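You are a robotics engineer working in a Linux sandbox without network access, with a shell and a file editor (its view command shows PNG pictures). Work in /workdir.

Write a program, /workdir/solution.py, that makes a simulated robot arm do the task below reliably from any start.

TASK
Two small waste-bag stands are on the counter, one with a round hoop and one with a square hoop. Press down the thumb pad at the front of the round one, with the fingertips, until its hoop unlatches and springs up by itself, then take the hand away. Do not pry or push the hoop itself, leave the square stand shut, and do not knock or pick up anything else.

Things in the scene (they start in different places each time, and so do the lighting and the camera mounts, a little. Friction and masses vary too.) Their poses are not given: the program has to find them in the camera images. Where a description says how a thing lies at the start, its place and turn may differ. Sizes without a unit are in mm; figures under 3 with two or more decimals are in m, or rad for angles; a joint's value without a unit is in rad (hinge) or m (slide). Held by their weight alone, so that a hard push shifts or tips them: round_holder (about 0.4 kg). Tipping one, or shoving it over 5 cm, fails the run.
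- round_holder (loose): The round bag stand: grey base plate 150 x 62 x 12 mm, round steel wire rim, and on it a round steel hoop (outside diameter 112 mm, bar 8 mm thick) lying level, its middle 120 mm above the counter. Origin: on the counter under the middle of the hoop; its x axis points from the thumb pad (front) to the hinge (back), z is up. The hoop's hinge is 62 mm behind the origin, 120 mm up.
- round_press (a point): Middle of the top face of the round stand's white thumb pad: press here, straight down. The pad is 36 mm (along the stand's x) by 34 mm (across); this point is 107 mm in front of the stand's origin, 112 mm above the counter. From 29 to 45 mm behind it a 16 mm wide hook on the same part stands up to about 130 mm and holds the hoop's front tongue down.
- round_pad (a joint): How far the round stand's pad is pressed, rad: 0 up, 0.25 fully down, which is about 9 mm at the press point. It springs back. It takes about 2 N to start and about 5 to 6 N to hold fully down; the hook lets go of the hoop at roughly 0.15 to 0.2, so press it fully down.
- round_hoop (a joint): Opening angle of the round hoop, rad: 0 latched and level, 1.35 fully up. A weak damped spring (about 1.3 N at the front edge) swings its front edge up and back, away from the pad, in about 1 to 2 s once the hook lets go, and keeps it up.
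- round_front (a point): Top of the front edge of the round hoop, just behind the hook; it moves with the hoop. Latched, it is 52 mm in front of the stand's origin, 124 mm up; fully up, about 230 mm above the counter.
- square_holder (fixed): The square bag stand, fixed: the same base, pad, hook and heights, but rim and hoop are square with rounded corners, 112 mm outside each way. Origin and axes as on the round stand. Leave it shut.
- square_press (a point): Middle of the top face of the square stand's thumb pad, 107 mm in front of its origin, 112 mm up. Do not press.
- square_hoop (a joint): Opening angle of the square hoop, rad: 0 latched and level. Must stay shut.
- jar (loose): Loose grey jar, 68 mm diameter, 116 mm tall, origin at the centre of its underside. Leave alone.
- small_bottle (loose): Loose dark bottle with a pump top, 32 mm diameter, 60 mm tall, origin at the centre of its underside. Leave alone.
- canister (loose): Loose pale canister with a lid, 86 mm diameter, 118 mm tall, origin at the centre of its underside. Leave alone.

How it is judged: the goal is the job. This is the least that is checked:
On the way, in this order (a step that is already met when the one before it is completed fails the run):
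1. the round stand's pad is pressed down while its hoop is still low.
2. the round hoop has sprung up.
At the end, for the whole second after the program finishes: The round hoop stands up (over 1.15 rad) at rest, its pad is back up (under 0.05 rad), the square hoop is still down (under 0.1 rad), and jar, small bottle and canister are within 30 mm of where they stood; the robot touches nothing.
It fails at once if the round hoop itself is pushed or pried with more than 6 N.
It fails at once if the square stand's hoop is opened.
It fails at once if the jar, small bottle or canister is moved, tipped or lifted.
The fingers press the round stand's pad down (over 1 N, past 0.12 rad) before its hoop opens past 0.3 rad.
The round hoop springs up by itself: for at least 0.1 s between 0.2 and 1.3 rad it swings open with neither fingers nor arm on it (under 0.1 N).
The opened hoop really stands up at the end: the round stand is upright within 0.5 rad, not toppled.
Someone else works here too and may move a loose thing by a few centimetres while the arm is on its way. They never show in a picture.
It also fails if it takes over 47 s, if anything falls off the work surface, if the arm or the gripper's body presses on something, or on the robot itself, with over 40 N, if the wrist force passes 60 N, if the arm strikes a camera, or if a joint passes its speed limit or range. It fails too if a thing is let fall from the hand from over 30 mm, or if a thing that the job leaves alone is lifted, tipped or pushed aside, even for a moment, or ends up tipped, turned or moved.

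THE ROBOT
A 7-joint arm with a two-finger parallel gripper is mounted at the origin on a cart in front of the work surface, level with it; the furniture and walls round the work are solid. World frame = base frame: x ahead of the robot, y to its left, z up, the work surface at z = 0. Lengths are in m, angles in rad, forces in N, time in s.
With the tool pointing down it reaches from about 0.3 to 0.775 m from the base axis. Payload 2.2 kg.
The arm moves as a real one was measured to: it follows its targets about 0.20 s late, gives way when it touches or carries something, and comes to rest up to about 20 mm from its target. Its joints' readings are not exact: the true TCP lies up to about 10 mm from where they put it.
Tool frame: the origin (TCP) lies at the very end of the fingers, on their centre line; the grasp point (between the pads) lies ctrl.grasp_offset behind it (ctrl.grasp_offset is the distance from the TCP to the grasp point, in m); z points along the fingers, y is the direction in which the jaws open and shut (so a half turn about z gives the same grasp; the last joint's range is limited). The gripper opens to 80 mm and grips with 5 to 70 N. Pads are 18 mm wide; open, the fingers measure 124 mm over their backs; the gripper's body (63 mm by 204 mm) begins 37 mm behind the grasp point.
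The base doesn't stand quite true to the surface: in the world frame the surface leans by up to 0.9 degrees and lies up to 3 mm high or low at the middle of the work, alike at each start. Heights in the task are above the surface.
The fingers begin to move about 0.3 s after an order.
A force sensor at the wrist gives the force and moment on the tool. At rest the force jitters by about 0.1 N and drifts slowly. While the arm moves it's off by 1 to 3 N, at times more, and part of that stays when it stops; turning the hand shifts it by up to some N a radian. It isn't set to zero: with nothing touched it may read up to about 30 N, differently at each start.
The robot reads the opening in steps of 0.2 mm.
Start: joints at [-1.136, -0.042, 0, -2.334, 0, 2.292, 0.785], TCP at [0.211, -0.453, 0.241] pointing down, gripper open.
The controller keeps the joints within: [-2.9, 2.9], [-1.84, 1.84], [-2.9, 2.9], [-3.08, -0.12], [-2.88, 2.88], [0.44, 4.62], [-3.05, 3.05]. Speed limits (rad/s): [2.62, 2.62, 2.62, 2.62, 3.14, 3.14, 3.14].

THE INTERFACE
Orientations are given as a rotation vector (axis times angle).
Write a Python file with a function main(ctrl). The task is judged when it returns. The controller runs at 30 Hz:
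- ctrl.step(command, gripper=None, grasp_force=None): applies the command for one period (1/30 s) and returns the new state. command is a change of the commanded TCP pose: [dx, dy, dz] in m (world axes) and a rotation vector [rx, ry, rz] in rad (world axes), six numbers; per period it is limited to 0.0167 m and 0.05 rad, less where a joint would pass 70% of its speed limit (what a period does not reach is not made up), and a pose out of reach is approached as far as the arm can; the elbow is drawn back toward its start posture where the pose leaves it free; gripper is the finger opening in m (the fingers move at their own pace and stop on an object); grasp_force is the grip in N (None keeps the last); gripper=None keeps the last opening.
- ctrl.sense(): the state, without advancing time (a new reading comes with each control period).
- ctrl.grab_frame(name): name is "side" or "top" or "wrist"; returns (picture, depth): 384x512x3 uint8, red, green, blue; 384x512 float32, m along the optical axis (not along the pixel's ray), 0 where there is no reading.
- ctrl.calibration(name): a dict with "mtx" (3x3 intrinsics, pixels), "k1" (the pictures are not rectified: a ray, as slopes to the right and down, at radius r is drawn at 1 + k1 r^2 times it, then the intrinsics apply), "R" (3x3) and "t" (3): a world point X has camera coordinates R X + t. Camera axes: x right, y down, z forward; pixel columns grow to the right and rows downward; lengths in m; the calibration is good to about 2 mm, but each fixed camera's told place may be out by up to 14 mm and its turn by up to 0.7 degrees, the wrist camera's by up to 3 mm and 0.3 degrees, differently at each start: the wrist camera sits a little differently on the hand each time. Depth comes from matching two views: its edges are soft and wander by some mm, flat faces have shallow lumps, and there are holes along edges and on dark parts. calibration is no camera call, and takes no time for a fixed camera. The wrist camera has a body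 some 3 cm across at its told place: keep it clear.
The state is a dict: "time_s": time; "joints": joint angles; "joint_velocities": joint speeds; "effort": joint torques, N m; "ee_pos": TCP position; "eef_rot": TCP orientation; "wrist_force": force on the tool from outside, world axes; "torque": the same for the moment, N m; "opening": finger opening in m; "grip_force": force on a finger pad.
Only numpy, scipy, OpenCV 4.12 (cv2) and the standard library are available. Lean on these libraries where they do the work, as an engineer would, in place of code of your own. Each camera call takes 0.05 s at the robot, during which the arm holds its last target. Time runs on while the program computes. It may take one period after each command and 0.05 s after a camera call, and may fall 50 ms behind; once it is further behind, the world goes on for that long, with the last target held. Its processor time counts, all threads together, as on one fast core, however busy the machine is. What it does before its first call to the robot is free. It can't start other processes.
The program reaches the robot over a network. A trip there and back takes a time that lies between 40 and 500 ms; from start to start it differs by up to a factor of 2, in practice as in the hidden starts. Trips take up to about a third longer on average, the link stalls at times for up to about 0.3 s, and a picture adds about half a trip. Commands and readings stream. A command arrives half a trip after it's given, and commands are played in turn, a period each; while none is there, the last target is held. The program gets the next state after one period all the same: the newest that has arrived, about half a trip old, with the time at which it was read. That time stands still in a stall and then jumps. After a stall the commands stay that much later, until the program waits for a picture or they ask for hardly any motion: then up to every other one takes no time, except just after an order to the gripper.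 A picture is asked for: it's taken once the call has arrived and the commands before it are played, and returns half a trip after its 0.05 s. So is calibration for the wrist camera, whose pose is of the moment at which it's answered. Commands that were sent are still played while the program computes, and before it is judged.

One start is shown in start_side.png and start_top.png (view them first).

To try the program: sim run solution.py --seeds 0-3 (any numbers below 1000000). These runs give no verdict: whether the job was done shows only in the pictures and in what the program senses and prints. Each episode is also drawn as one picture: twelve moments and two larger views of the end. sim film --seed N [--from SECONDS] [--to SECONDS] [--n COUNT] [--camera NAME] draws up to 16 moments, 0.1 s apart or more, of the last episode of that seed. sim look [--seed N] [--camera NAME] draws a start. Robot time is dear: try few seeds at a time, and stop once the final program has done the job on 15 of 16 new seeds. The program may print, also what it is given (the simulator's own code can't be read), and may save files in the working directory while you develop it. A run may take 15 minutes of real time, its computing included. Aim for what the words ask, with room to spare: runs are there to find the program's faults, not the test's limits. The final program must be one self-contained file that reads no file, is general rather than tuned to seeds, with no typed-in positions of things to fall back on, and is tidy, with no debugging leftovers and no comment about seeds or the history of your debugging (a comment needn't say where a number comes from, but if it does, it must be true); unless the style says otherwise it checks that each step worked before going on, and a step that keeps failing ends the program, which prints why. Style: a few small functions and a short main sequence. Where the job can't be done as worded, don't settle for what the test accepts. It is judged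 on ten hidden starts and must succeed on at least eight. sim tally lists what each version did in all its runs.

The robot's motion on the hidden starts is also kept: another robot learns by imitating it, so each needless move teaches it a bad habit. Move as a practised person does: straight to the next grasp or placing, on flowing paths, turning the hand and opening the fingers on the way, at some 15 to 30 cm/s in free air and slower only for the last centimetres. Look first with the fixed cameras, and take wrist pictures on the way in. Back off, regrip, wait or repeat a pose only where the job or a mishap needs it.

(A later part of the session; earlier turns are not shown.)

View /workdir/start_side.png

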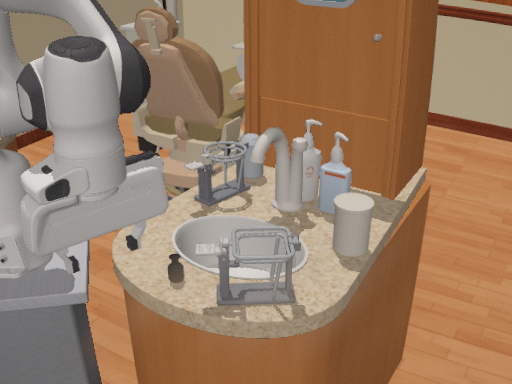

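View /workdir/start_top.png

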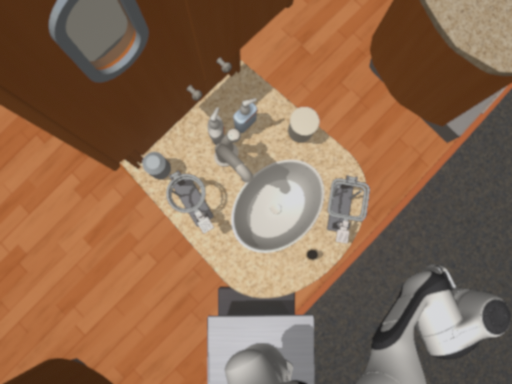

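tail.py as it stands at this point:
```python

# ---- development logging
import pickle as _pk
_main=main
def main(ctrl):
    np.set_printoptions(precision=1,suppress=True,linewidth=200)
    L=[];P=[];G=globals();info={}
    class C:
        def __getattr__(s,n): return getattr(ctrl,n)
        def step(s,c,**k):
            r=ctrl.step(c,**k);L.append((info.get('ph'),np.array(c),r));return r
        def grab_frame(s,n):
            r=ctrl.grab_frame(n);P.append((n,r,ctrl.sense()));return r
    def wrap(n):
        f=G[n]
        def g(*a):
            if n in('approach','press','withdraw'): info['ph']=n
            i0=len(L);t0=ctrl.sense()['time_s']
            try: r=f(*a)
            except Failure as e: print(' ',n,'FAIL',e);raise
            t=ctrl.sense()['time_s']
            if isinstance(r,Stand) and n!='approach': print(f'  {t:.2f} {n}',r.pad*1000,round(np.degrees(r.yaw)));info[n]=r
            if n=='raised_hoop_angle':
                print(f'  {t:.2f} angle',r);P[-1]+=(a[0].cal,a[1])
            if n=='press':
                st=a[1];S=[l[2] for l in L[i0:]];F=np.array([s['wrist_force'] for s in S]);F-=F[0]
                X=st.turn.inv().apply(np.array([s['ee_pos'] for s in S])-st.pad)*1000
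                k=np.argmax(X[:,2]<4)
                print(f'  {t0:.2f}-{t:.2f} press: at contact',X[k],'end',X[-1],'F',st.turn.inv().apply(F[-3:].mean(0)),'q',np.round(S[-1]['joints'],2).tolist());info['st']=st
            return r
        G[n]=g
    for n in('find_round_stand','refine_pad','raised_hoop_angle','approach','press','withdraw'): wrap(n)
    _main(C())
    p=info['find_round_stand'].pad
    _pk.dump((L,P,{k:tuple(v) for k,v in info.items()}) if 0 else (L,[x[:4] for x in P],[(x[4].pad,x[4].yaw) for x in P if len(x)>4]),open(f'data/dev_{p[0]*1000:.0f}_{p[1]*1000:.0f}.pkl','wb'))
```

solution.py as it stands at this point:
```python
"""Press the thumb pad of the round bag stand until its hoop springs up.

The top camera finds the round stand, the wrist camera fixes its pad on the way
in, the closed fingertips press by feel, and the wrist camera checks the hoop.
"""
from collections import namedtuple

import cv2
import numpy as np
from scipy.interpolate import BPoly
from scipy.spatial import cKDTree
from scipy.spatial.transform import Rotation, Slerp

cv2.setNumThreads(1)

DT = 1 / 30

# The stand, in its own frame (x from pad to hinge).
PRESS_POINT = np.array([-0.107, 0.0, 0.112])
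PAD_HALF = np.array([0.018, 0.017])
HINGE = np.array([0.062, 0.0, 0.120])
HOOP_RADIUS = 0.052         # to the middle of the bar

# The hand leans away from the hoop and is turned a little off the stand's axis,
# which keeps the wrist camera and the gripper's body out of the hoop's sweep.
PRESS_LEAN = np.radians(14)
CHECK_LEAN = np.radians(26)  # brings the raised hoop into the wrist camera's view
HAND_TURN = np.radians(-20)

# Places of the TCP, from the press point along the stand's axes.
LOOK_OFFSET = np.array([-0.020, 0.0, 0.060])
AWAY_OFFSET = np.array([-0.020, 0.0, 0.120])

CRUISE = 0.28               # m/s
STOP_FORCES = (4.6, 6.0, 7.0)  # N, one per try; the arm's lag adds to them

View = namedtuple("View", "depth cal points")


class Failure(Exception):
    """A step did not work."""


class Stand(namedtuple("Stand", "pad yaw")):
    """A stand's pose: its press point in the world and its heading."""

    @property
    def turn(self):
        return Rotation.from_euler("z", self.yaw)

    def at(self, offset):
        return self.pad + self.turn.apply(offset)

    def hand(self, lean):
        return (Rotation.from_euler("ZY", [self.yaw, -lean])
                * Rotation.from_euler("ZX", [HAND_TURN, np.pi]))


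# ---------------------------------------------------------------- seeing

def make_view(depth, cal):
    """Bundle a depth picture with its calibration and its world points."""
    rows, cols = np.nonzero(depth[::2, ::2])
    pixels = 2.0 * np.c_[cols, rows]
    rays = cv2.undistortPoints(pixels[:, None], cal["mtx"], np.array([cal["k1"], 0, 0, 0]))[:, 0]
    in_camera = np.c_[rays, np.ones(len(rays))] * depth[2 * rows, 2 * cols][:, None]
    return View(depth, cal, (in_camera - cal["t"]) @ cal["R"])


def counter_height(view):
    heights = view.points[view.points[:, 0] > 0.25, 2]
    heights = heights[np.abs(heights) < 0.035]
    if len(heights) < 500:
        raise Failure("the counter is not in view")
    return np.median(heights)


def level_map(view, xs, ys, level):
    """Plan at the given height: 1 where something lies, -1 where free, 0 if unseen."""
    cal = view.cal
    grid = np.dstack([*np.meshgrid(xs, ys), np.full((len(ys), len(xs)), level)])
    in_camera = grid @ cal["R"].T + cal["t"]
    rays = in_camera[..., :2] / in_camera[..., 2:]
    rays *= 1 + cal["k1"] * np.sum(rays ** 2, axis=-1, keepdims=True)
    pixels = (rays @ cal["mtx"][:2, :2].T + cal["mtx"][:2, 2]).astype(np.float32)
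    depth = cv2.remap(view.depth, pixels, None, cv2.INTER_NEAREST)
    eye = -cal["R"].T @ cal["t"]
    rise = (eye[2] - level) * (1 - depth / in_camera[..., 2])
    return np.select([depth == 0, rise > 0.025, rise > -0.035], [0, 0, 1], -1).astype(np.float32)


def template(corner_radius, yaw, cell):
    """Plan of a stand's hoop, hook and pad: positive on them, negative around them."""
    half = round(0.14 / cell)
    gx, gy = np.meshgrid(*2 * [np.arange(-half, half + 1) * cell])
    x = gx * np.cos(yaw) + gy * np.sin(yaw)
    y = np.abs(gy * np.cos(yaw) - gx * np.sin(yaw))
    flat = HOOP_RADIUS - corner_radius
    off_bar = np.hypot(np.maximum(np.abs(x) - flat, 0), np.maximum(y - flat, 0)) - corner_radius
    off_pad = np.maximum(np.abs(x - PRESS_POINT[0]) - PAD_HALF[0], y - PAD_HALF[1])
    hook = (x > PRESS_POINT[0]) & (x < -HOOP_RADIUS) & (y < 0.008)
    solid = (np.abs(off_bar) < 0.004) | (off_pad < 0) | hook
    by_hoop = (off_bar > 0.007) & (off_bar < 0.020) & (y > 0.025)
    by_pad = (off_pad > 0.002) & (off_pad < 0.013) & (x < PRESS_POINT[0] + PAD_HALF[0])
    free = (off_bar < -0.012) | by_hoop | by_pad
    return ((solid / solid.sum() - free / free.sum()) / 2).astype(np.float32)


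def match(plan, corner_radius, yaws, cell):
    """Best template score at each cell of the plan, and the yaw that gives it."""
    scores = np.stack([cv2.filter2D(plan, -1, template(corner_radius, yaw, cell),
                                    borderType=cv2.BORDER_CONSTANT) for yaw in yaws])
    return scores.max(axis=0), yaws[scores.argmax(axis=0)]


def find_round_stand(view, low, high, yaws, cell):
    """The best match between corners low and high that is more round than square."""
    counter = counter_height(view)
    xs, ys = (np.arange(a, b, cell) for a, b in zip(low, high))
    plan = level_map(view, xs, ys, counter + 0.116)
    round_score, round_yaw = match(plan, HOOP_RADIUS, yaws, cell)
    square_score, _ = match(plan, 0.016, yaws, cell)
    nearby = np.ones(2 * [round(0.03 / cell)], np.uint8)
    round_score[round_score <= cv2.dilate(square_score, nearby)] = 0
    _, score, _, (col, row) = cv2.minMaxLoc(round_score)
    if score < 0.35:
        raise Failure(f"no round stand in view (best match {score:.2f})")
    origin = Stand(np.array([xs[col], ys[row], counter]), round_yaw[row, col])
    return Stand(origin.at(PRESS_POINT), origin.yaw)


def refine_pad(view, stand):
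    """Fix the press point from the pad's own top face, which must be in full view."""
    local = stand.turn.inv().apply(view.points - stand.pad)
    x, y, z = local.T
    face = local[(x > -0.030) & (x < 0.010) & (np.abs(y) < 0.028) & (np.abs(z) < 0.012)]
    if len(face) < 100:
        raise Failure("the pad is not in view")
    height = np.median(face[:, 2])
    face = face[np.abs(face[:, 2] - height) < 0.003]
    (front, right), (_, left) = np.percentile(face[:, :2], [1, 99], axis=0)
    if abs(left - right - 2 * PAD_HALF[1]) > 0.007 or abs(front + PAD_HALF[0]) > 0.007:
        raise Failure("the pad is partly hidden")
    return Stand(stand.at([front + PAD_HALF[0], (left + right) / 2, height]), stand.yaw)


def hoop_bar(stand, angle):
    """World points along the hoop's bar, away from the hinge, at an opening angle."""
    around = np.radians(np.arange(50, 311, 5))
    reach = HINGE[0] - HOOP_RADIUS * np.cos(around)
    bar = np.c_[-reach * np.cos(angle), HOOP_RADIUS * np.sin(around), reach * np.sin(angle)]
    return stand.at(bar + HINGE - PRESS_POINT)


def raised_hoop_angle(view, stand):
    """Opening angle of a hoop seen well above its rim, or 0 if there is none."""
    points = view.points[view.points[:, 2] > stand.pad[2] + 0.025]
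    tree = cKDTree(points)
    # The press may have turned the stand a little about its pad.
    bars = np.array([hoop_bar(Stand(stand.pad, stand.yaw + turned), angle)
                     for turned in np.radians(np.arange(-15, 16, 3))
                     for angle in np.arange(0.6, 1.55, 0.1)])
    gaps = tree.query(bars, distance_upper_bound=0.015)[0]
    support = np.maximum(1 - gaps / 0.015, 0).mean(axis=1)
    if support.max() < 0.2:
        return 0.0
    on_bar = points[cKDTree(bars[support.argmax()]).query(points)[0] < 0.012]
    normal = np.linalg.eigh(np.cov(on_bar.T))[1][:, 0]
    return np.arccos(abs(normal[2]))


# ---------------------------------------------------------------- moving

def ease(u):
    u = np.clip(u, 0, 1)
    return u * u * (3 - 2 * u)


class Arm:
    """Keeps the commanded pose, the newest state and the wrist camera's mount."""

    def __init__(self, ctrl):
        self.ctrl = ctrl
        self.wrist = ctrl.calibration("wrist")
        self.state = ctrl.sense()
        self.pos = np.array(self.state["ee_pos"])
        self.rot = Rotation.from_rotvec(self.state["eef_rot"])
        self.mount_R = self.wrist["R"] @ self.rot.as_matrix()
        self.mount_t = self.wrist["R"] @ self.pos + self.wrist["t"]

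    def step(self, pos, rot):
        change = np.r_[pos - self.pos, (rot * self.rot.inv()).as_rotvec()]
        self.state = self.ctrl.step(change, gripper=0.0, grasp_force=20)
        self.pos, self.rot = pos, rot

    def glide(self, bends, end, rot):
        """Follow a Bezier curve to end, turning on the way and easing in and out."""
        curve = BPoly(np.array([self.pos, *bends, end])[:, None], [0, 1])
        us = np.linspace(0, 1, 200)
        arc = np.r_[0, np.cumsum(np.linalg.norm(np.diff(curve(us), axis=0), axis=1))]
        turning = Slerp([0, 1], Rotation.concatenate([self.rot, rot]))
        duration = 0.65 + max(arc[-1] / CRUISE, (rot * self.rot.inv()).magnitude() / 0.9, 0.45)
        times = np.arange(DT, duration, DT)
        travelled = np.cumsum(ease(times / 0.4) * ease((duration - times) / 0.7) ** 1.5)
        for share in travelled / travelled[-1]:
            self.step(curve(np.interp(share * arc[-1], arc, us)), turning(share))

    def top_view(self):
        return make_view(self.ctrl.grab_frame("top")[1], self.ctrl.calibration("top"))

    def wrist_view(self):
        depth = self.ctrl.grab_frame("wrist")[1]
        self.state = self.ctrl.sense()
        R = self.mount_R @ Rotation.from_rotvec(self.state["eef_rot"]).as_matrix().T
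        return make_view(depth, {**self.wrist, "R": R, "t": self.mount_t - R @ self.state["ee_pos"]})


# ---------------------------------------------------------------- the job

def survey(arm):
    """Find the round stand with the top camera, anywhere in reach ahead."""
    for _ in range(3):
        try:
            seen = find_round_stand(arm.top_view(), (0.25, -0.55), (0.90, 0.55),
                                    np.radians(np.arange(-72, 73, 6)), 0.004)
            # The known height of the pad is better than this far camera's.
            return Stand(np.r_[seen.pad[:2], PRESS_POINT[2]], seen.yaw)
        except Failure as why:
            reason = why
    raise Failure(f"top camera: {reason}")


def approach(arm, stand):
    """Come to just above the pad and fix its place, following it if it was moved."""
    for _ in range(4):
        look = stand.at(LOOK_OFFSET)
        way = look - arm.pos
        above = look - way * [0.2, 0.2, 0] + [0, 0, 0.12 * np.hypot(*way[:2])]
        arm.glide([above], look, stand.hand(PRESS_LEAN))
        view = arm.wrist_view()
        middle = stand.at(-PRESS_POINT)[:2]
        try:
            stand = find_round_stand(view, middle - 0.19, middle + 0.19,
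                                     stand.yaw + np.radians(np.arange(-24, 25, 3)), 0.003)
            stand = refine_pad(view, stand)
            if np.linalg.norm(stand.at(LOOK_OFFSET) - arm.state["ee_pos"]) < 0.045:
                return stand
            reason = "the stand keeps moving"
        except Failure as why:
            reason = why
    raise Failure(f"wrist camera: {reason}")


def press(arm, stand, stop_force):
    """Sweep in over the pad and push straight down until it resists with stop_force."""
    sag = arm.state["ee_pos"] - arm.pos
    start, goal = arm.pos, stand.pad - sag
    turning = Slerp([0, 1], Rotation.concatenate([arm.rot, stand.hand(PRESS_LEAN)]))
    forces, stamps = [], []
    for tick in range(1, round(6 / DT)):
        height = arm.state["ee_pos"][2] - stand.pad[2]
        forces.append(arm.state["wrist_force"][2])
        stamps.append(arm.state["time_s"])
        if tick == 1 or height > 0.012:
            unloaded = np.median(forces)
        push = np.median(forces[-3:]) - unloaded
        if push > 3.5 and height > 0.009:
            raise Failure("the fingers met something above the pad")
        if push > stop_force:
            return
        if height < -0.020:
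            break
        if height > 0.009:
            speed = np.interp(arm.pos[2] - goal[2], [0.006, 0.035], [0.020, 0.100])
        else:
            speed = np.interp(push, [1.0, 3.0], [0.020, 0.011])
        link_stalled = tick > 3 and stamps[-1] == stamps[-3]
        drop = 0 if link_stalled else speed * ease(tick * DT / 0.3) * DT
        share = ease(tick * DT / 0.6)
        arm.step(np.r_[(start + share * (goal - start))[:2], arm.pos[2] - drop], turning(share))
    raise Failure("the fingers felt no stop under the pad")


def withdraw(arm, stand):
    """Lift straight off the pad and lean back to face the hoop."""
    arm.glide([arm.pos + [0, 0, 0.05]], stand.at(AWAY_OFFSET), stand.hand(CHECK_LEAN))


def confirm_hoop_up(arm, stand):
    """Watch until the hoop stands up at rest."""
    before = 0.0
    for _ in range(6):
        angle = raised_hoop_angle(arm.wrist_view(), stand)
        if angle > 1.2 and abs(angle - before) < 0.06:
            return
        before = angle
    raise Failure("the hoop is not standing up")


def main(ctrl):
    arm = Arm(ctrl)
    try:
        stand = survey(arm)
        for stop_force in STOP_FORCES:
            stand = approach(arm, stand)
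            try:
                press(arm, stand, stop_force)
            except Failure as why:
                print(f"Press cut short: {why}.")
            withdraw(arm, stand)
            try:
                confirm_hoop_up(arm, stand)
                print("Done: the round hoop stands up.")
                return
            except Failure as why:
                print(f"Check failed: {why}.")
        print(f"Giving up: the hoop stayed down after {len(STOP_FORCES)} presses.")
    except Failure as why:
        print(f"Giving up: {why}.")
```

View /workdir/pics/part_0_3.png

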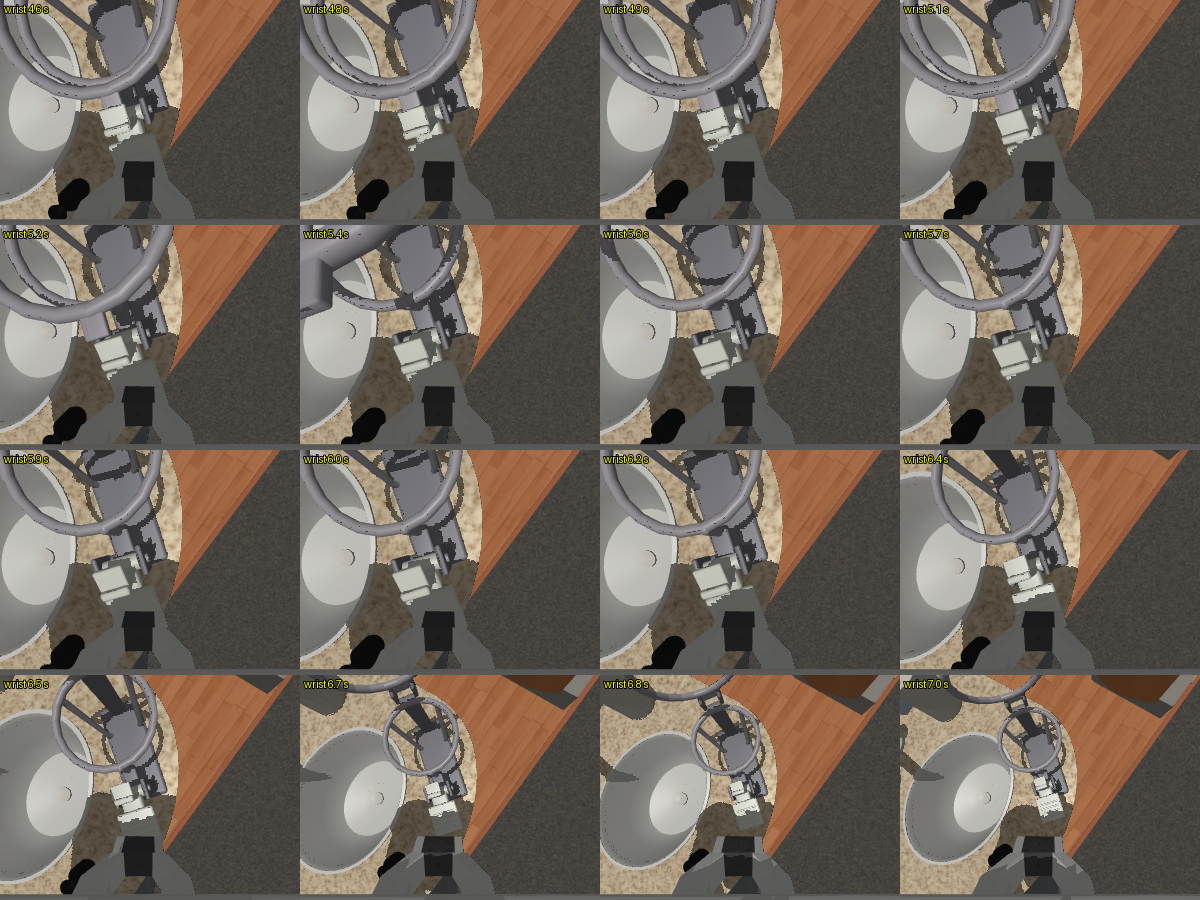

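```bash
cd /workdir; python - <<'E'
s=open('solution.py').read()
def rep(a,b):
    global s
    assert a in s,a
    s=s.replace(a,b)
a=s.index('def approach');b=s.index('def press')
s=s[:a]+'''def approach(arm, stand):
    """Come to just above the pad and fix its place, following it if it was moved."""
    offset = LOOK_OFFSET
    for _ in range(4):
        look = stand.at(offset)
        way = look - arm.pos
        above = look - way * [0.2, 0.2, 0] + [0, 0, 0.12 * np.hypot(*way[:2])]
        arm.glide([above], look, stand.hand(PRESS_LEAN))
        view = arm.wrist_view()
        middle = stand.at(-PRESS_POINT)[:2]
        offset = AWAY_OFFSET  # for a wider view, should the stand not be found
        try:
            stand = find_round_stand(view, middle - 0.19, middle + 0.19,
                                     stand.yaw + np.radians(np.arange(-24, 25, 3)), 0.003)
            offset = LOOK_OFFSET
            stand = refine_pad(view, stand)
            if np.linalg.norm(stand.at(LOOK_OFFSET) - arm.state["ee_pos"]) < 0.045:
                return stand
            reason = "the stand keeps moving"
        except Failure as why:
            reason = why
    raise Failure(f"wrist camera: {reason}")


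'''+s[b:]
rep("angle > 1.2 and","angle > 1.15 and")
open('solution.py','w').write(s)
t=open('tail.py').read()
t=t.replace("print(f'  {t:.2f} angle',r);","print(f'  {t:.2f} angle',round(r,2),'turned',_turned(*a));")
t=t.replace("_main=main","""_main=main
def _turned(view,stand):
    T=cKDTree(view.points[view.points[:,2]>stand.pad[2]+.025]);ts=np.arange(-15,16)
    return ts[np.argmax([max(np.maximum(1-T.query(hoop_bar(Stand(stand.pad,stand.yaw+np.radians(t)),a))[0]/.015,0).mean() for a in(1.2,1.3)) for t in ts])]""")
open('tail.py','w').write(t)
E
cat > inj.py <<'E'
_survey=survey
def survey(arm):
    s=_survey(arm)
    d=[[-.05,0,0],[.045,.0,0],[0,.05,0],[-.03,-.04,0]][int(abs(s.pad[0]*7919+s.pad[1]*104729)*10)%4];print('  inject',d)
    return Stand(s.at(d),s.yaw+.15)
E
rm data/dev_*; cat solution.py inj.py tail.py > dev.py; sim run dev.py --seeds 6-10 | grep -v drawn
```

```text
seed 6: ran (10.22 s, 0.68 s of it while the program computed)
  peaks (forces smoothed over 0.04 s; joint_speed as a share of its limit): {'wrist_N': 7.04, 'joint_speed': 0.35}
  printed:
      0.86 find_round_stand [385.3 167.8 119.3] 12
      inject [0.045, 0.0, 0]
      4.63 find_round_stand [393.5 166.4 117.8] 18
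      4.63 refine_pad [398.1 171.  117.5] 18
      4.63-6.93 press: at contact [ 1.1 -1.   3.6] end [ 1.  -0.8 -5.8] F [-1.8  0.2  4.6] q [0.09, 0.06, 0.25, -2.75, -0.39, 3.04, 1.55]
      8.43 angle 1.27 turned -2
      8.78 angle 1.27 turned -3
    Done: the round hoop stands up.
seed 7: ran (10.61 s, 0.88 s of it while the program computed)
  peaks (forces smoothed over 0.04 s; joint_speed as a share of its limit): {'wrist_N': 6.8, 'joint_speed': 0.25}
  printed:
      0.82 find_round_stand [ 473.3 -248.2  115. ] 12
      inject [0, 0.05, 0]
      3.30 find_round_stand [ 471.3 -247.7  115.2] 9
      3.30 refine_pad [ 472.  -248.   116.3] 9
      4.90 find_round_stand [ 469.  -251.6  115.6] 12
      4.90 refine_pad [ 470.7 -249.5  115.7] 12
      4.90-7.46 press: at contact [-0.5 -0.7  4. ] end [-0.2 -1.8 -7.3] F [-1.7  1.   4.6] q [-0.63, 0.27, 0.14, -2.39, 0.37, 2.82, 0.1]
      8.93 angle 1.3 turned 1
      9.22 angle 1.3 turned 0
    Done: the round hoop stands up.
seed 8: ran (10.34 s, 0.76 s of it while the program computed)
  peaks (forces smoothed over 0.04 s; joint_speed as a share of its limit): {'wrist_N': 7.14, 'joint_speed': 0.4}
  printed:
      0.94 find_round_stand [425.3 152.5 122.2] 30
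      inject [0, 0.05, 0]
      4.74 find_round_stand [428.9 163.7 117.5] 30
      4.74 refine_pad [431.  165.3 117. ] 30
      4.74-7.05 press: at contact [ 0.4 -0.2  3.7] end [ 0.7 -1.  -5.2] F [-2.4  0.   4.7] q [0.11, 0.12, 0.25, -2.68, 0.06, 3.02, 0.91]
      8.55 angle 1.27 turned 1
      8.88 angle 1.27 turned -1
    Done: the round hoop stands up.
seed 9: ran (8.73 s, 0.76 s of it while the program computed)
  peaks (forces smoothed over 0.04 s; joint_speed as a share of its limit): {'wrist_N': 7.6, 'joint_speed': 0.27}
  printed:
      0.84 find_round_stand [ 463.  -230.   116.2] 0
      inject [-0.03, -0.04, 0]
      3.03 find_round_stand [ 452.3 -247.4  113. ] 6
      3.03 refine_pad [ 451.8 -246.5  113.9] 6
      3.03-5.60 press: at contact [-2.8  0.2  3.8] end [-3.3 -0.8 -7.1] F [-3.   0.5  4.7] q [-0.67, 0.23, 0.18, -2.47, 0.36, 2.88, 0.18]
      7.03 angle 1.3 turned -1
      7.30 angle 1.29 turned -2
    Done: the round hoop stands up.
seed 10: ran (10.3 s, 0.88 s of it while the program computed)
  peaks (forces smoothed over 0.04 s; joint_speed as a share of its limit): {'wrist_N': 6.41, 'joint_speed': 0.24}
  printed:
      0.75 find_round_stand [ 467.6 -257.2  114.7] 6
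      inject [0, 0.05, 0]
      3.21 find_round_stand [ 471.1 -269.5  113.5] 9
      3.21 refine_pad [ 473.  -270.4  114.3] 9
      4.74 find_round_stand [ 469.9 -273.9  113.8] 12
      4.74 refine_pad [ 472.2 -272.4  113.4] 12
      4.74-7.30 press: at contact [-2.9 -0.2  3.8] end [-3.2 -1.6 -6.1] F [-1.6  0.3  4.8] q [-0.68, 0.3, 0.14, -2.35, 0.36, 2.8, 0.07]
      8.68 angle 1.31 turned 2
      8.94 angle 1.3 turned 1
    Done: the round hoop stands up.
5 run
```

```bash
cd /workdir; python - <<'E'
s=open('solution.py').read()
def rep(a,b):
    global s
    assert a in s,a
    s=s.replace(a,b)
rep('''    """Watch until the hoop stands up at rest."""''','''    """Watch until the hoop stands up at rest, and return its angle."""''')
rep('''< 0.06:
            return
''','''< 0.06:
            return angle
''')
rep('''                confirm_hoop_up(arm, stand)
                print("Done: the round hoop stands up.")
''','''                angle = confirm_hoop_up(arm, stand)
                print(f"Done: the round hoop stands up at {angle:.2f} rad.")
''')
rep('''HOOP_RADIUS = 0.052         # to the middle of the bar
''','''HOOP_RADIUS = 0.052  # to the middle of the bar
SQUARE_CORNER_RADIUS = 0.016
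''')
rep("match(plan, 0.016, yaws","match(plan, SQUARE_CORNER_RADIUS, yaws")
rep("CRUISE = 0.28               # m/s","CRUISE = 0.28  # m/s")
rep("Check failed: {why}.","Check failed: {why}.")
rep("the hoop stayed down after","the hoop was not seen standing after")
rep('''    def top_view(self):
''','''    def top_view(self):
        """A picture from the fixed top camera."""
''')
rep('''    def wrist_view(self):
''','''    def wrist_view(self):
        """A wrist picture, placed in the world by the hand's measured pose."""
''')
rep('''        return make_view(depth, {**self.wrist, "R": R, "t": self.mount_t - R @ self.state["ee_pos"]})''','''        t = self.mount_t - R @ self.state["ee_pos"]
        return make_view(depth, {**self.wrist, "R": R, "t": t})''')
rep('''    def step(self, pos, rot):
''','''    def step(self, pos, rot):
        """Command a pose for one period, with the fingers shut."""
''')
rep('''def counter_height(view):
''','''def counter_height(view):
    """Height of the counter as this camera sees it."""
''')
rep('''def ease(u):
''','''def ease(u):
    """Smooth step from 0 to 1."""
''')
open('solution.py','w').write(s)
E
sed -n '160,330p' solution.py; sim run solution.py --seeds 100-107
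```

```text
    tree = cKDTree(points)
    # The press may have turned the stand a little about its pad.
    bars = np.array([hoop_bar(Stand(stand.pad, stand.yaw + turned), angle)
                     for turned in np.radians(np.arange(-15, 16, 3))
                     for angle in np.arange(0.6, 1.55, 0.1)])
    gaps = tree.query(bars, distance_upper_bound=0.015)[0]
    support = np.maximum(1 - gaps / 0.015, 0).mean(axis=1)
    if support.max() < 0.2:
        return 0.0
    on_bar = points[cKDTree(bars[support.argmax()]).query(points)[0] < 0.012]
    normal = np.linalg.eigh(np.cov(on_bar.T))[1][:, 0]
    return np.arccos(abs(normal[2]))


# ---------------------------------------------------------------- moving

def ease(u):
    """Smooth step from 0 to 1."""
    u = np.clip(u, 0, 1)
    return u * u * (3 - 2 * u)


class Arm:
    """Keeps the commanded pose, the newest state and the wrist camera's mount."""

    def __init__(self, ctrl):
        self.ctrl = ctrl
        self.wrist = ctrl.calibration("wrist")
        self.state = ctrl.sense()
        self.pos = np.array(self.state["ee_pos"])
        self.rot = Rotation.from_rotvec(self.state["eef_rot"])
        self.mount_R = self.wrist["R"] @ self.rot.as_matrix()
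        self.mount_t = self.wrist["R"] @ self.pos + self.wrist["t"]

    def step(self, pos, rot):
        """Command a pose for one period, with the fingers shut."""
        change = np.r_[pos - self.pos, (rot * self.rot.inv()).as_rotvec()]
        self.state = self.ctrl.step(change, gripper=0.0, grasp_force=20)
        self.pos, self.rot = pos, rot

    def glide(self, bends, end, rot):
        """Follow a Bezier curve to end, turning on the way and easing in and out."""
        curve = BPoly(np.array([self.pos, *bends, end])[:, None], [0, 1])
        us = np.linspace(0, 1, 200)
        arc = np.r_[0, np.cumsum(np.linalg.norm(np.diff(curve(us), axis=0), axis=1))]
        turning = Slerp([0, 1], Rotation.concatenate([self.rot, rot]))
        duration = 0.65 + max(arc[-1] / CRUISE, (rot * self.rot.inv()).magnitude() / 0.9, 0.45)
        times = np.arange(DT, duration, DT)
        travelled = np.cumsum(ease(times / 0.4) * ease((duration - times) / 0.7) ** 1.5)
        for share in travelled / travelled[-1]:
            self.step(curve(np.interp(share * arc[-1], arc, us)), turning(share))

    def top_view(self):
        """A picture from the fixed top camera."""
        return make_view(self.ctrl.grab_frame("top")[1], self.ctrl.calibration("top"))

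    def wrist_view(self):
        """A wrist picture, placed in the world by the hand's measured pose."""
        depth = self.ctrl.grab_frame("wrist")[1]
        self.state = self.ctrl.sense()
        R = self.mount_R @ Rotation.from_rotvec(self.state["eef_rot"]).as_matrix().T
        t = self.mount_t - R @ self.state["ee_pos"]
        return make_view(depth, {**self.wrist, "R": R, "t": t})


# ---------------------------------------------------------------- the job

def survey(arm):
    """Find the round stand with the top camera, anywhere in reach ahead."""
    for _ in range(3):
        try:
            seen = find_round_stand(arm.top_view(), (0.25, -0.55), (0.90, 0.55),
                                    np.radians(np.arange(-72, 73, 6)), 0.004)
            # The known height of the pad is better than this far camera's.
            return Stand(np.r_[seen.pad[:2], PRESS_POINT[2]], seen.yaw)
        except Failure as why:
            reason = why
    raise Failure(f"top camera: {reason}")


def approach(arm, stand):
    """Come to just above the pad and fix its place, following it if it was moved."""
    offset = LOOK_OFFSET
    for _ in range(4):
        look = stand.at(offset)
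        way = look - arm.pos
        above = look - way * [0.2, 0.2, 0] + [0, 0, 0.12 * np.hypot(*way[:2])]
        arm.glide([above], look, stand.hand(PRESS_LEAN))
        view = arm.wrist_view()
        middle = stand.at(-PRESS_POINT)[:2]
        offset = AWAY_OFFSET  # for a wider view, should the stand not be found
        try:
            stand = find_round_stand(view, middle - 0.19, middle + 0.19,
                                     stand.yaw + np.radians(np.arange(-24, 25, 3)), 0.003)
            offset = LOOK_OFFSET
            stand = refine_pad(view, stand)
            if np.linalg.norm(stand.at(LOOK_OFFSET) - arm.state["ee_pos"]) < 0.045:
                return stand
            reason = "the stand keeps moving"
        except Failure as why:
            reason = why
    raise Failure(f"wrist camera: {reason}")


def press(arm, stand, stop_force):
    """Sweep in over the pad and push straight down until it resists with stop_force."""
    sag = arm.state["ee_pos"] - arm.pos
    start, goal = arm.pos, stand.pad - sag
    turning = Slerp([0, 1], Rotation.concatenate([arm.rot, stand.hand(PRESS_LEAN)]))
    forces, stamps = [], []
    for tick in range(1, round(6 / DT)):
        height = arm.state["ee_pos"][2] - stand.pad[2]
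        forces.append(arm.state["wrist_force"][2])
        stamps.append(arm.state["time_s"])
        if tick == 1 or height > 0.012:
            unloaded = np.median(forces)
        push = np.median(forces[-3:]) - unloaded
        if push > 3.5 and height > 0.009:
            raise Failure("the fingers met something above the pad")
        if push > stop_force:
            return
        if height < -0.020:
            break
        if height > 0.009:
            speed = np.interp(arm.pos[2] - goal[2], [0.006, 0.035], [0.020, 0.100])
        else:
            speed = np.interp(push, [1.0, 3.0], [0.020, 0.011])
        link_stalled = tick > 3 and stamps[-1] == stamps[-3]
        drop = 0 if link_stalled else speed * ease(tick * DT / 0.3) * DT
        share = ease(tick * DT / 0.6)
        arm.step(np.r_[(start + share * (goal - start))[:2], arm.pos[2] - drop], turning(share))
    raise Failure("the fingers felt no stop under the pad")


def withdraw(arm, stand):
    """Lift straight off the pad and lean back to face the hoop."""
    arm.glide([arm.pos + [0, 0, 0.05]], stand.at(AWAY_OFFSET), stand.hand(CHECK_LEAN))


def confirm_hoop_up(arm, stand):
    """Watch until the hoop stands up at rest, and return its angle."""
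    before = 0.0
    for _ in range(6):
        angle = raised_hoop_angle(arm.wrist_view(), stand)
        if angle > 1.15 and abs(angle - before) < 0.06:
            return angle
        before = angle
    raise Failure("the hoop is not standing up")


def main(ctrl):
    arm = Arm(ctrl)
    try:
        stand = survey(arm)
        for stop_force in STOP_FORCES:
            stand = approach(arm, stand)
            try:
                press(arm, stand, stop_force)
            except Failure as why:
                print(f"Press cut short: {why}.")
            withdraw(arm, stand)
            try:
                angle = confirm_hoop_up(arm, stand)
                print(f"Done: the round hoop stands up at {angle:.2f} rad.")
                return
            except Failure as why:
                print(f"Check failed: {why}.")
        print(f"Giving up: the hoop was not seen standing after {len(STOP_FORCES)} presses.")
    except Failure as why:
        print(f"Giving up: {why}.")
seed 100: ran (9.24 s, 0.67 s of it while the program computed)
  peaks (forces smoothed over 0.04 s; joint_speed as a share of its limit): {'wrist_N': 6.29, 'joint_speed': 0.6}
  printed:
    Done: the round hoop stands up at 1.28 rad.
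seed 101: ran (8.79 s, 0.68 s of it while the program computed)
  peaks (forces smoothed over 0.04 s; joint_speed as a share of its limit): {'wrist_N': 8.63, 'joint_speed': 0.29}
  printed:
    Done: the round hoop stands up at 1.30 rad.
seed 102: ran (9.35 s, 0.69 s of it while the program computed)
  peaks (forces smoothed over 0.04 s; joint_speed as a share of its limit): {'wrist_N': 6.79, 'joint_speed': 0.58}
  printed:
    Done: the round hoop stands up at 1.29 rad.
seed 103: ran (8.72 s, 0.66 s of it while the program computed)
  peaks (forces smoothed over 0.04 s; joint_speed as a share of its limit): {'wrist_N': 7.14, 'joint_speed': 0.25}
  printed:
    Done: the round hoop stands up at 1.30 rad.
seed 104: ran (8.37 s, 0.64 s of it while the program computed)
  peaks (forces smoothed over 0.04 s; joint_speed as a share of its limit): {'wrist_N': 6.84, 'joint_speed': 0.29}
  printed:
    Done: the round hoop stands up at 1.30 rad.
seed 105: ran (9.09 s, 0.67 s of it while the program computed)
  peaks (forces smoothed over 0.04 s; joint_speed as a share of its limit): {'wrist_N': 6.22, 'joint_speed': 0.4}
  printed:
    Done: the round hoop stands up at 1.28 rad.
seed 106: ran (9.22 s, 0.69 s of it while the program computed)
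  peaks (forces smoothed over 0.04 s; joint_speed as a share of its limit): {'wrist_N': 8.65, 'joint_speed': 0.26}
  printed:
    Done: the round hoop stands up at 1.30 rad.
seed 107: ran (9.72 s, 0.44 s of it while the program computed)
  peaks (forces smoothed over 0.04 s; joint_speed as a share of its limit): {'wrist_N': 7.1, 'joint_speed': 0.31}
  printed:
    Done: the round hoop stands up at 1.25 rad.
seed 100 drawn, picture: /workdir/pics/film_25_100.png
seed 101 drawn, picture: /workdir/pics/film_25_101.png
seed 102 drawn, picture: /workdir/pics/film_25_102.png
seed 103 drawn, picture: /workdir/pics/film_25_103.png
seed 104 drawn, picture: /workdir/pics/film_25_104.png
seed 105 drawn, picture: /workdir/pics/film_25_105.png
seed 106 drawn, picture: /workdir/pics/film_25_106.png
seed 107 drawn, picture: /workdir/pics/film_25_107.png
8 run
```

```bash
cd /workdir; sim run solution.py --seeds 108-115 | grep -v drawn; python - <<'E'
import cv2,glob,numpy as np
for k,r in enumerate((range(100,108),range(108,116))):
    t=[]
    for s in r:
        a=cv2.imread(glob.glob(f'pics/film_*_{s}.png')[-1])
        first=cv2.resize(a[60:200,90:260],(306,252));last=cv2.resize(a[510:650,990:1160],(306,252))
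        top=cv2.resize(a[760:1030,730:1060],(308,252))
        x=np.hstack([first,last,top]);cv2.putText(x,str(s),(5,20),0,.7,(0,255,255),2);t.append(x)
    cv2.imwrite(f'e{k}.png',np.vstack([np.hstack(t[i:i+2]) for i in range(0,8,2)]))
E
```

View /workdir/e0.png

View /workdir/e1.png

```text
seed 108: ran (8.59 s, 0.69 s of it while the program computed)
  peaks (forces smoothed over 0.04 s; joint_speed as a share of its limit): {'wrist_N': 7.79, 'joint_speed': 0.25}
  printed:
    Done: the round hoop stands up at 1.29 rad.
seed 109: ran (8.33 s, 0.67 s of it while the program computed)
  peaks (forces smoothed over 0.04 s; joint_speed as a share of its limit): {'wrist_N': 7.27, 'joint_speed': 0.25}
  printed:
    Done: the round hoop stands up at 1.30 rad.
seed 110: ran (8.32 s, 0.65 s of it while the program computed)
  peaks (forces smoothed over 0.04 s; joint_speed as a share of its limit): {'wrist_N': 7.48, 'joint_speed': 0.32}
  printed:
    Done: the round hoop stands up at 1.30 rad.
seed 111: ran (9.82 s, 0.68 s of it while the program computed)
  peaks (forces smoothed over 0.04 s; joint_speed as a share of its limit): {'wrist_N': 7.02, 'joint_speed': 0.3}
  printed:
    Done: the round hoop stands up at 1.28 rad.
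seed 112: ran (9.82 s, 0.68 s of it while the program computed)
  peaks (forces smoothed over 0.04 s; joint_speed as a share of its limit): {'wrist_N': 6.98, 'joint_speed': 0.57}
  printed:
    Done: the round hoop stands up at 1.27 rad.
seed 113: ran (9.33 s, 0.68 s of it while the program computed)
  peaks (forces smoothed over 0.04 s; joint_speed as a share of its limit): {'wrist_N': 6.8, 'joint_speed': 0.4}
  printed:
    Done: the round hoop stands up at 1.28 rad.
seed 114: ran (8.46 s, 0.71 s of it while the program computed)
  peaks (forces smoothed over 0.04 s; joint_speed as a share of its limit): {'wrist_N': 6.9, 'joint_speed': 0.3}
  printed:
    Done: the round hoop stands up at 1.28 rad.
seed 115: ran (8.76 s, 0.62 s of it while the program computed)
  peaks (forces smoothed over 0.04 s; joint_speed as a share of its limit): {'wrist_N': 7.11, 'joint_speed': 0.25}
  printed:
    Done: the round hoop stands up at 1.28 rad.
8 run
```

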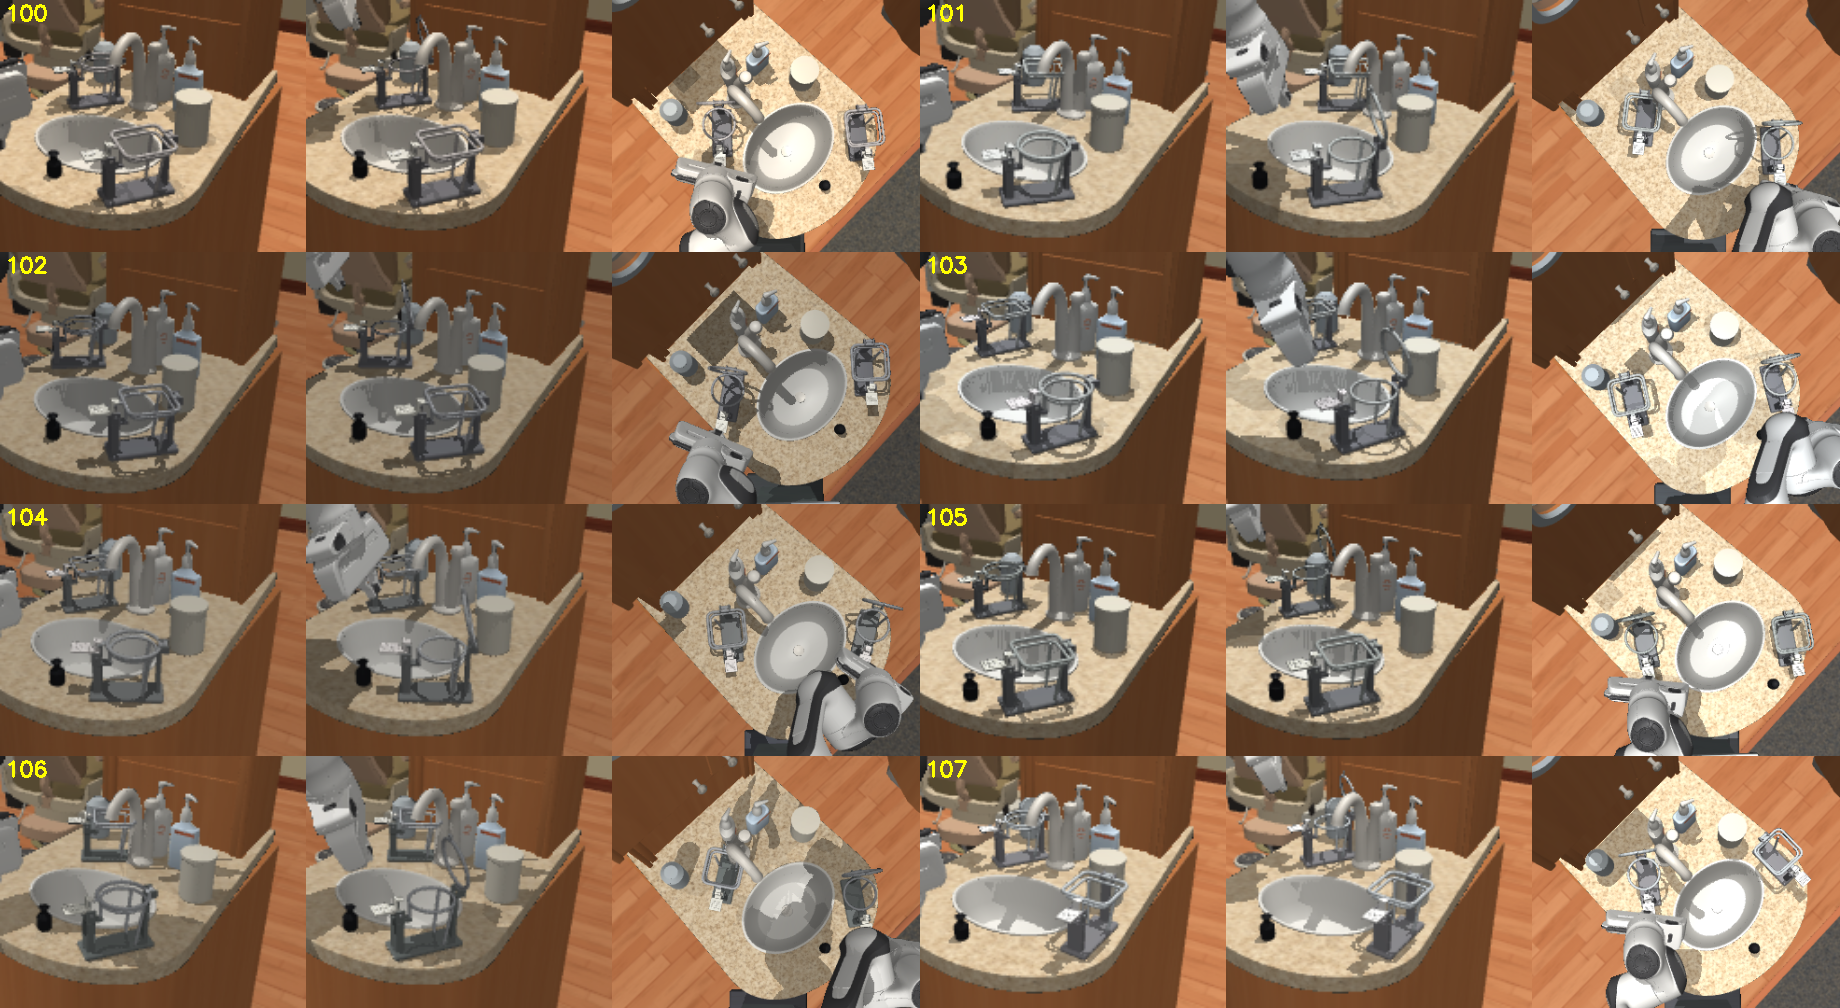

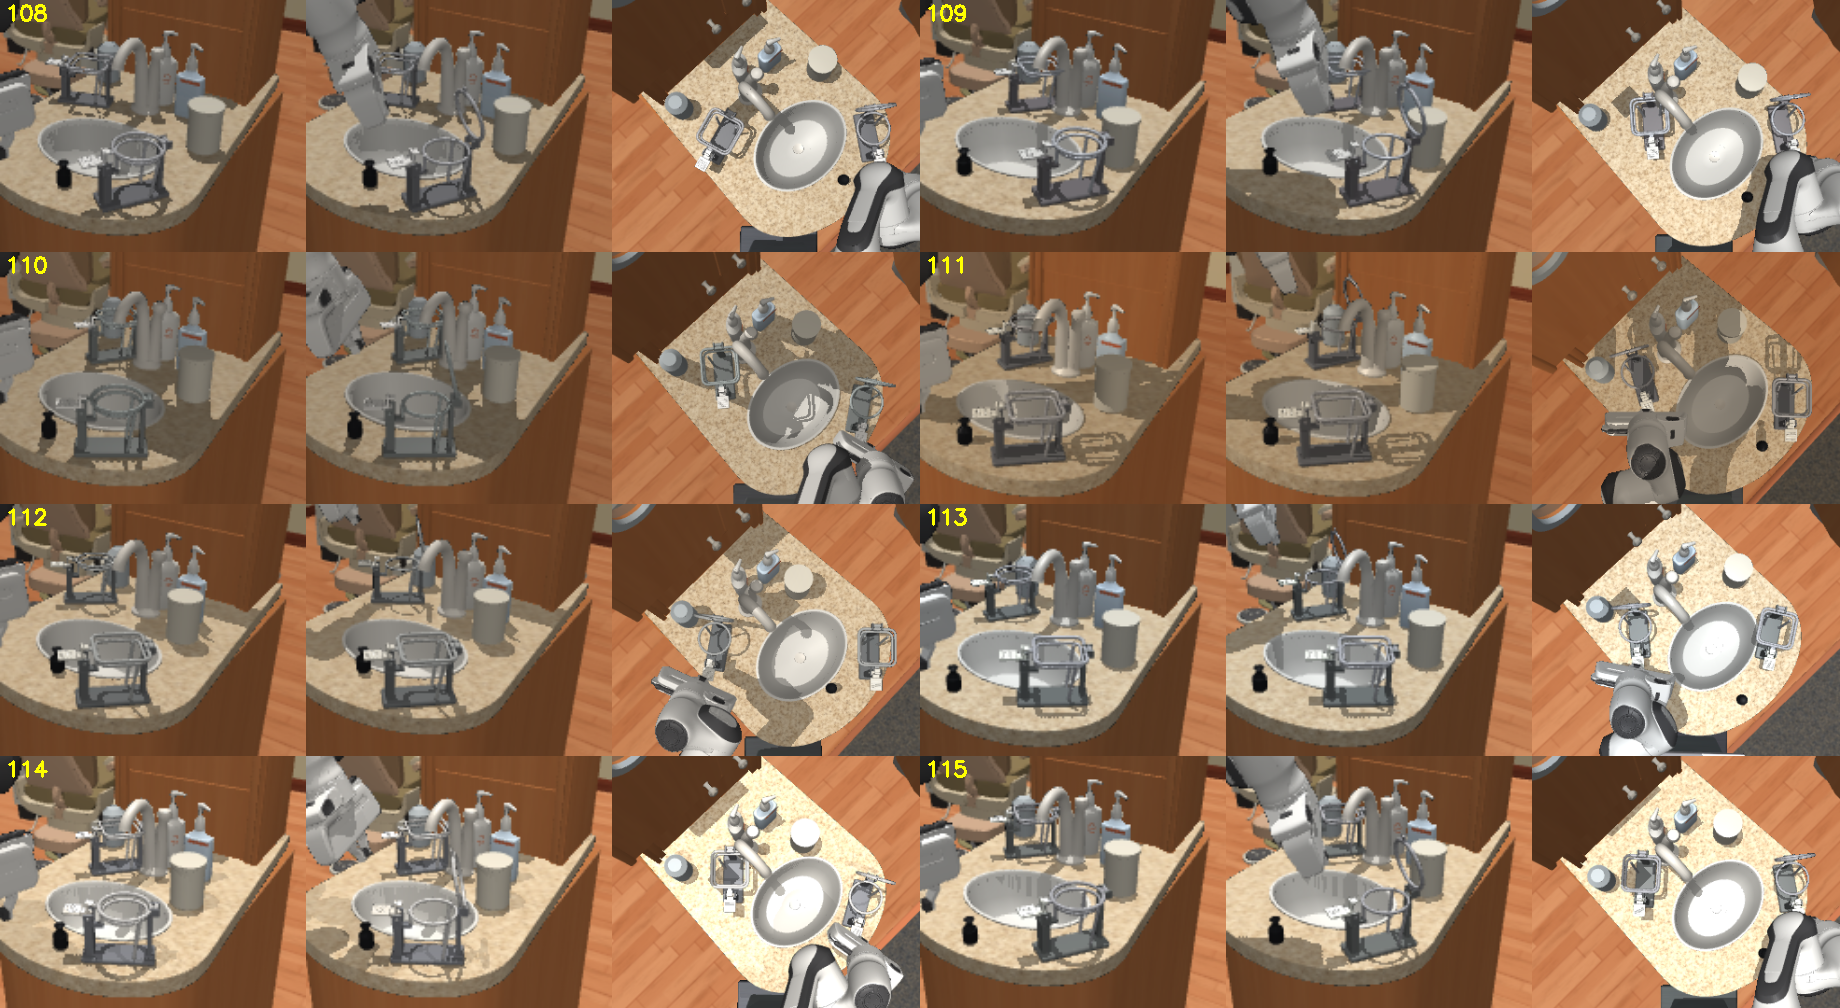

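```bash
cd /workdir; rm -rf data __pycache__ an*.py cap.py det.py dev.py inj.py kin*.py off*.py tail.py v0.py viz.py m1.png e0.png e1.png; ls; sim tally
```

```text
pics
solution.py
start_side.png
start_top.png
version 1, cap.py: 4 runs, on seeds 0-3; peak wrist force 0 N, highest fall 0 mm, largest shift of a thing to be left alone 0 mm
version 2, v0.py: 2 runs, on seeds 0-1; peak wrist force 12 N, highest fall 0 mm, largest shift of a thing to be left alone 0 mm
version 3, dev.py: 2 runs, on seeds 1-2; peak wrist force 12 N, highest fall 0 mm, largest shift of a thing to be left alone 0 mm
version 4, dev.py: 4 runs, on seeds 2-5; peak wrist force 10 N, highest fall 0 mm, largest shift of a thing to be left alone 0 mm
version 5, dev.py: 5 runs, on seeds 6-10; peak wrist force 8 N, highest fall 0 mm, largest shift of a thing to be left alone 0 mm
version 6, solution.py as it stands: 16 runs, on seeds 100-115; peak wrist force 9 N, highest fall 0 mm, largest shift of a thing to be left alone 0 mm
```

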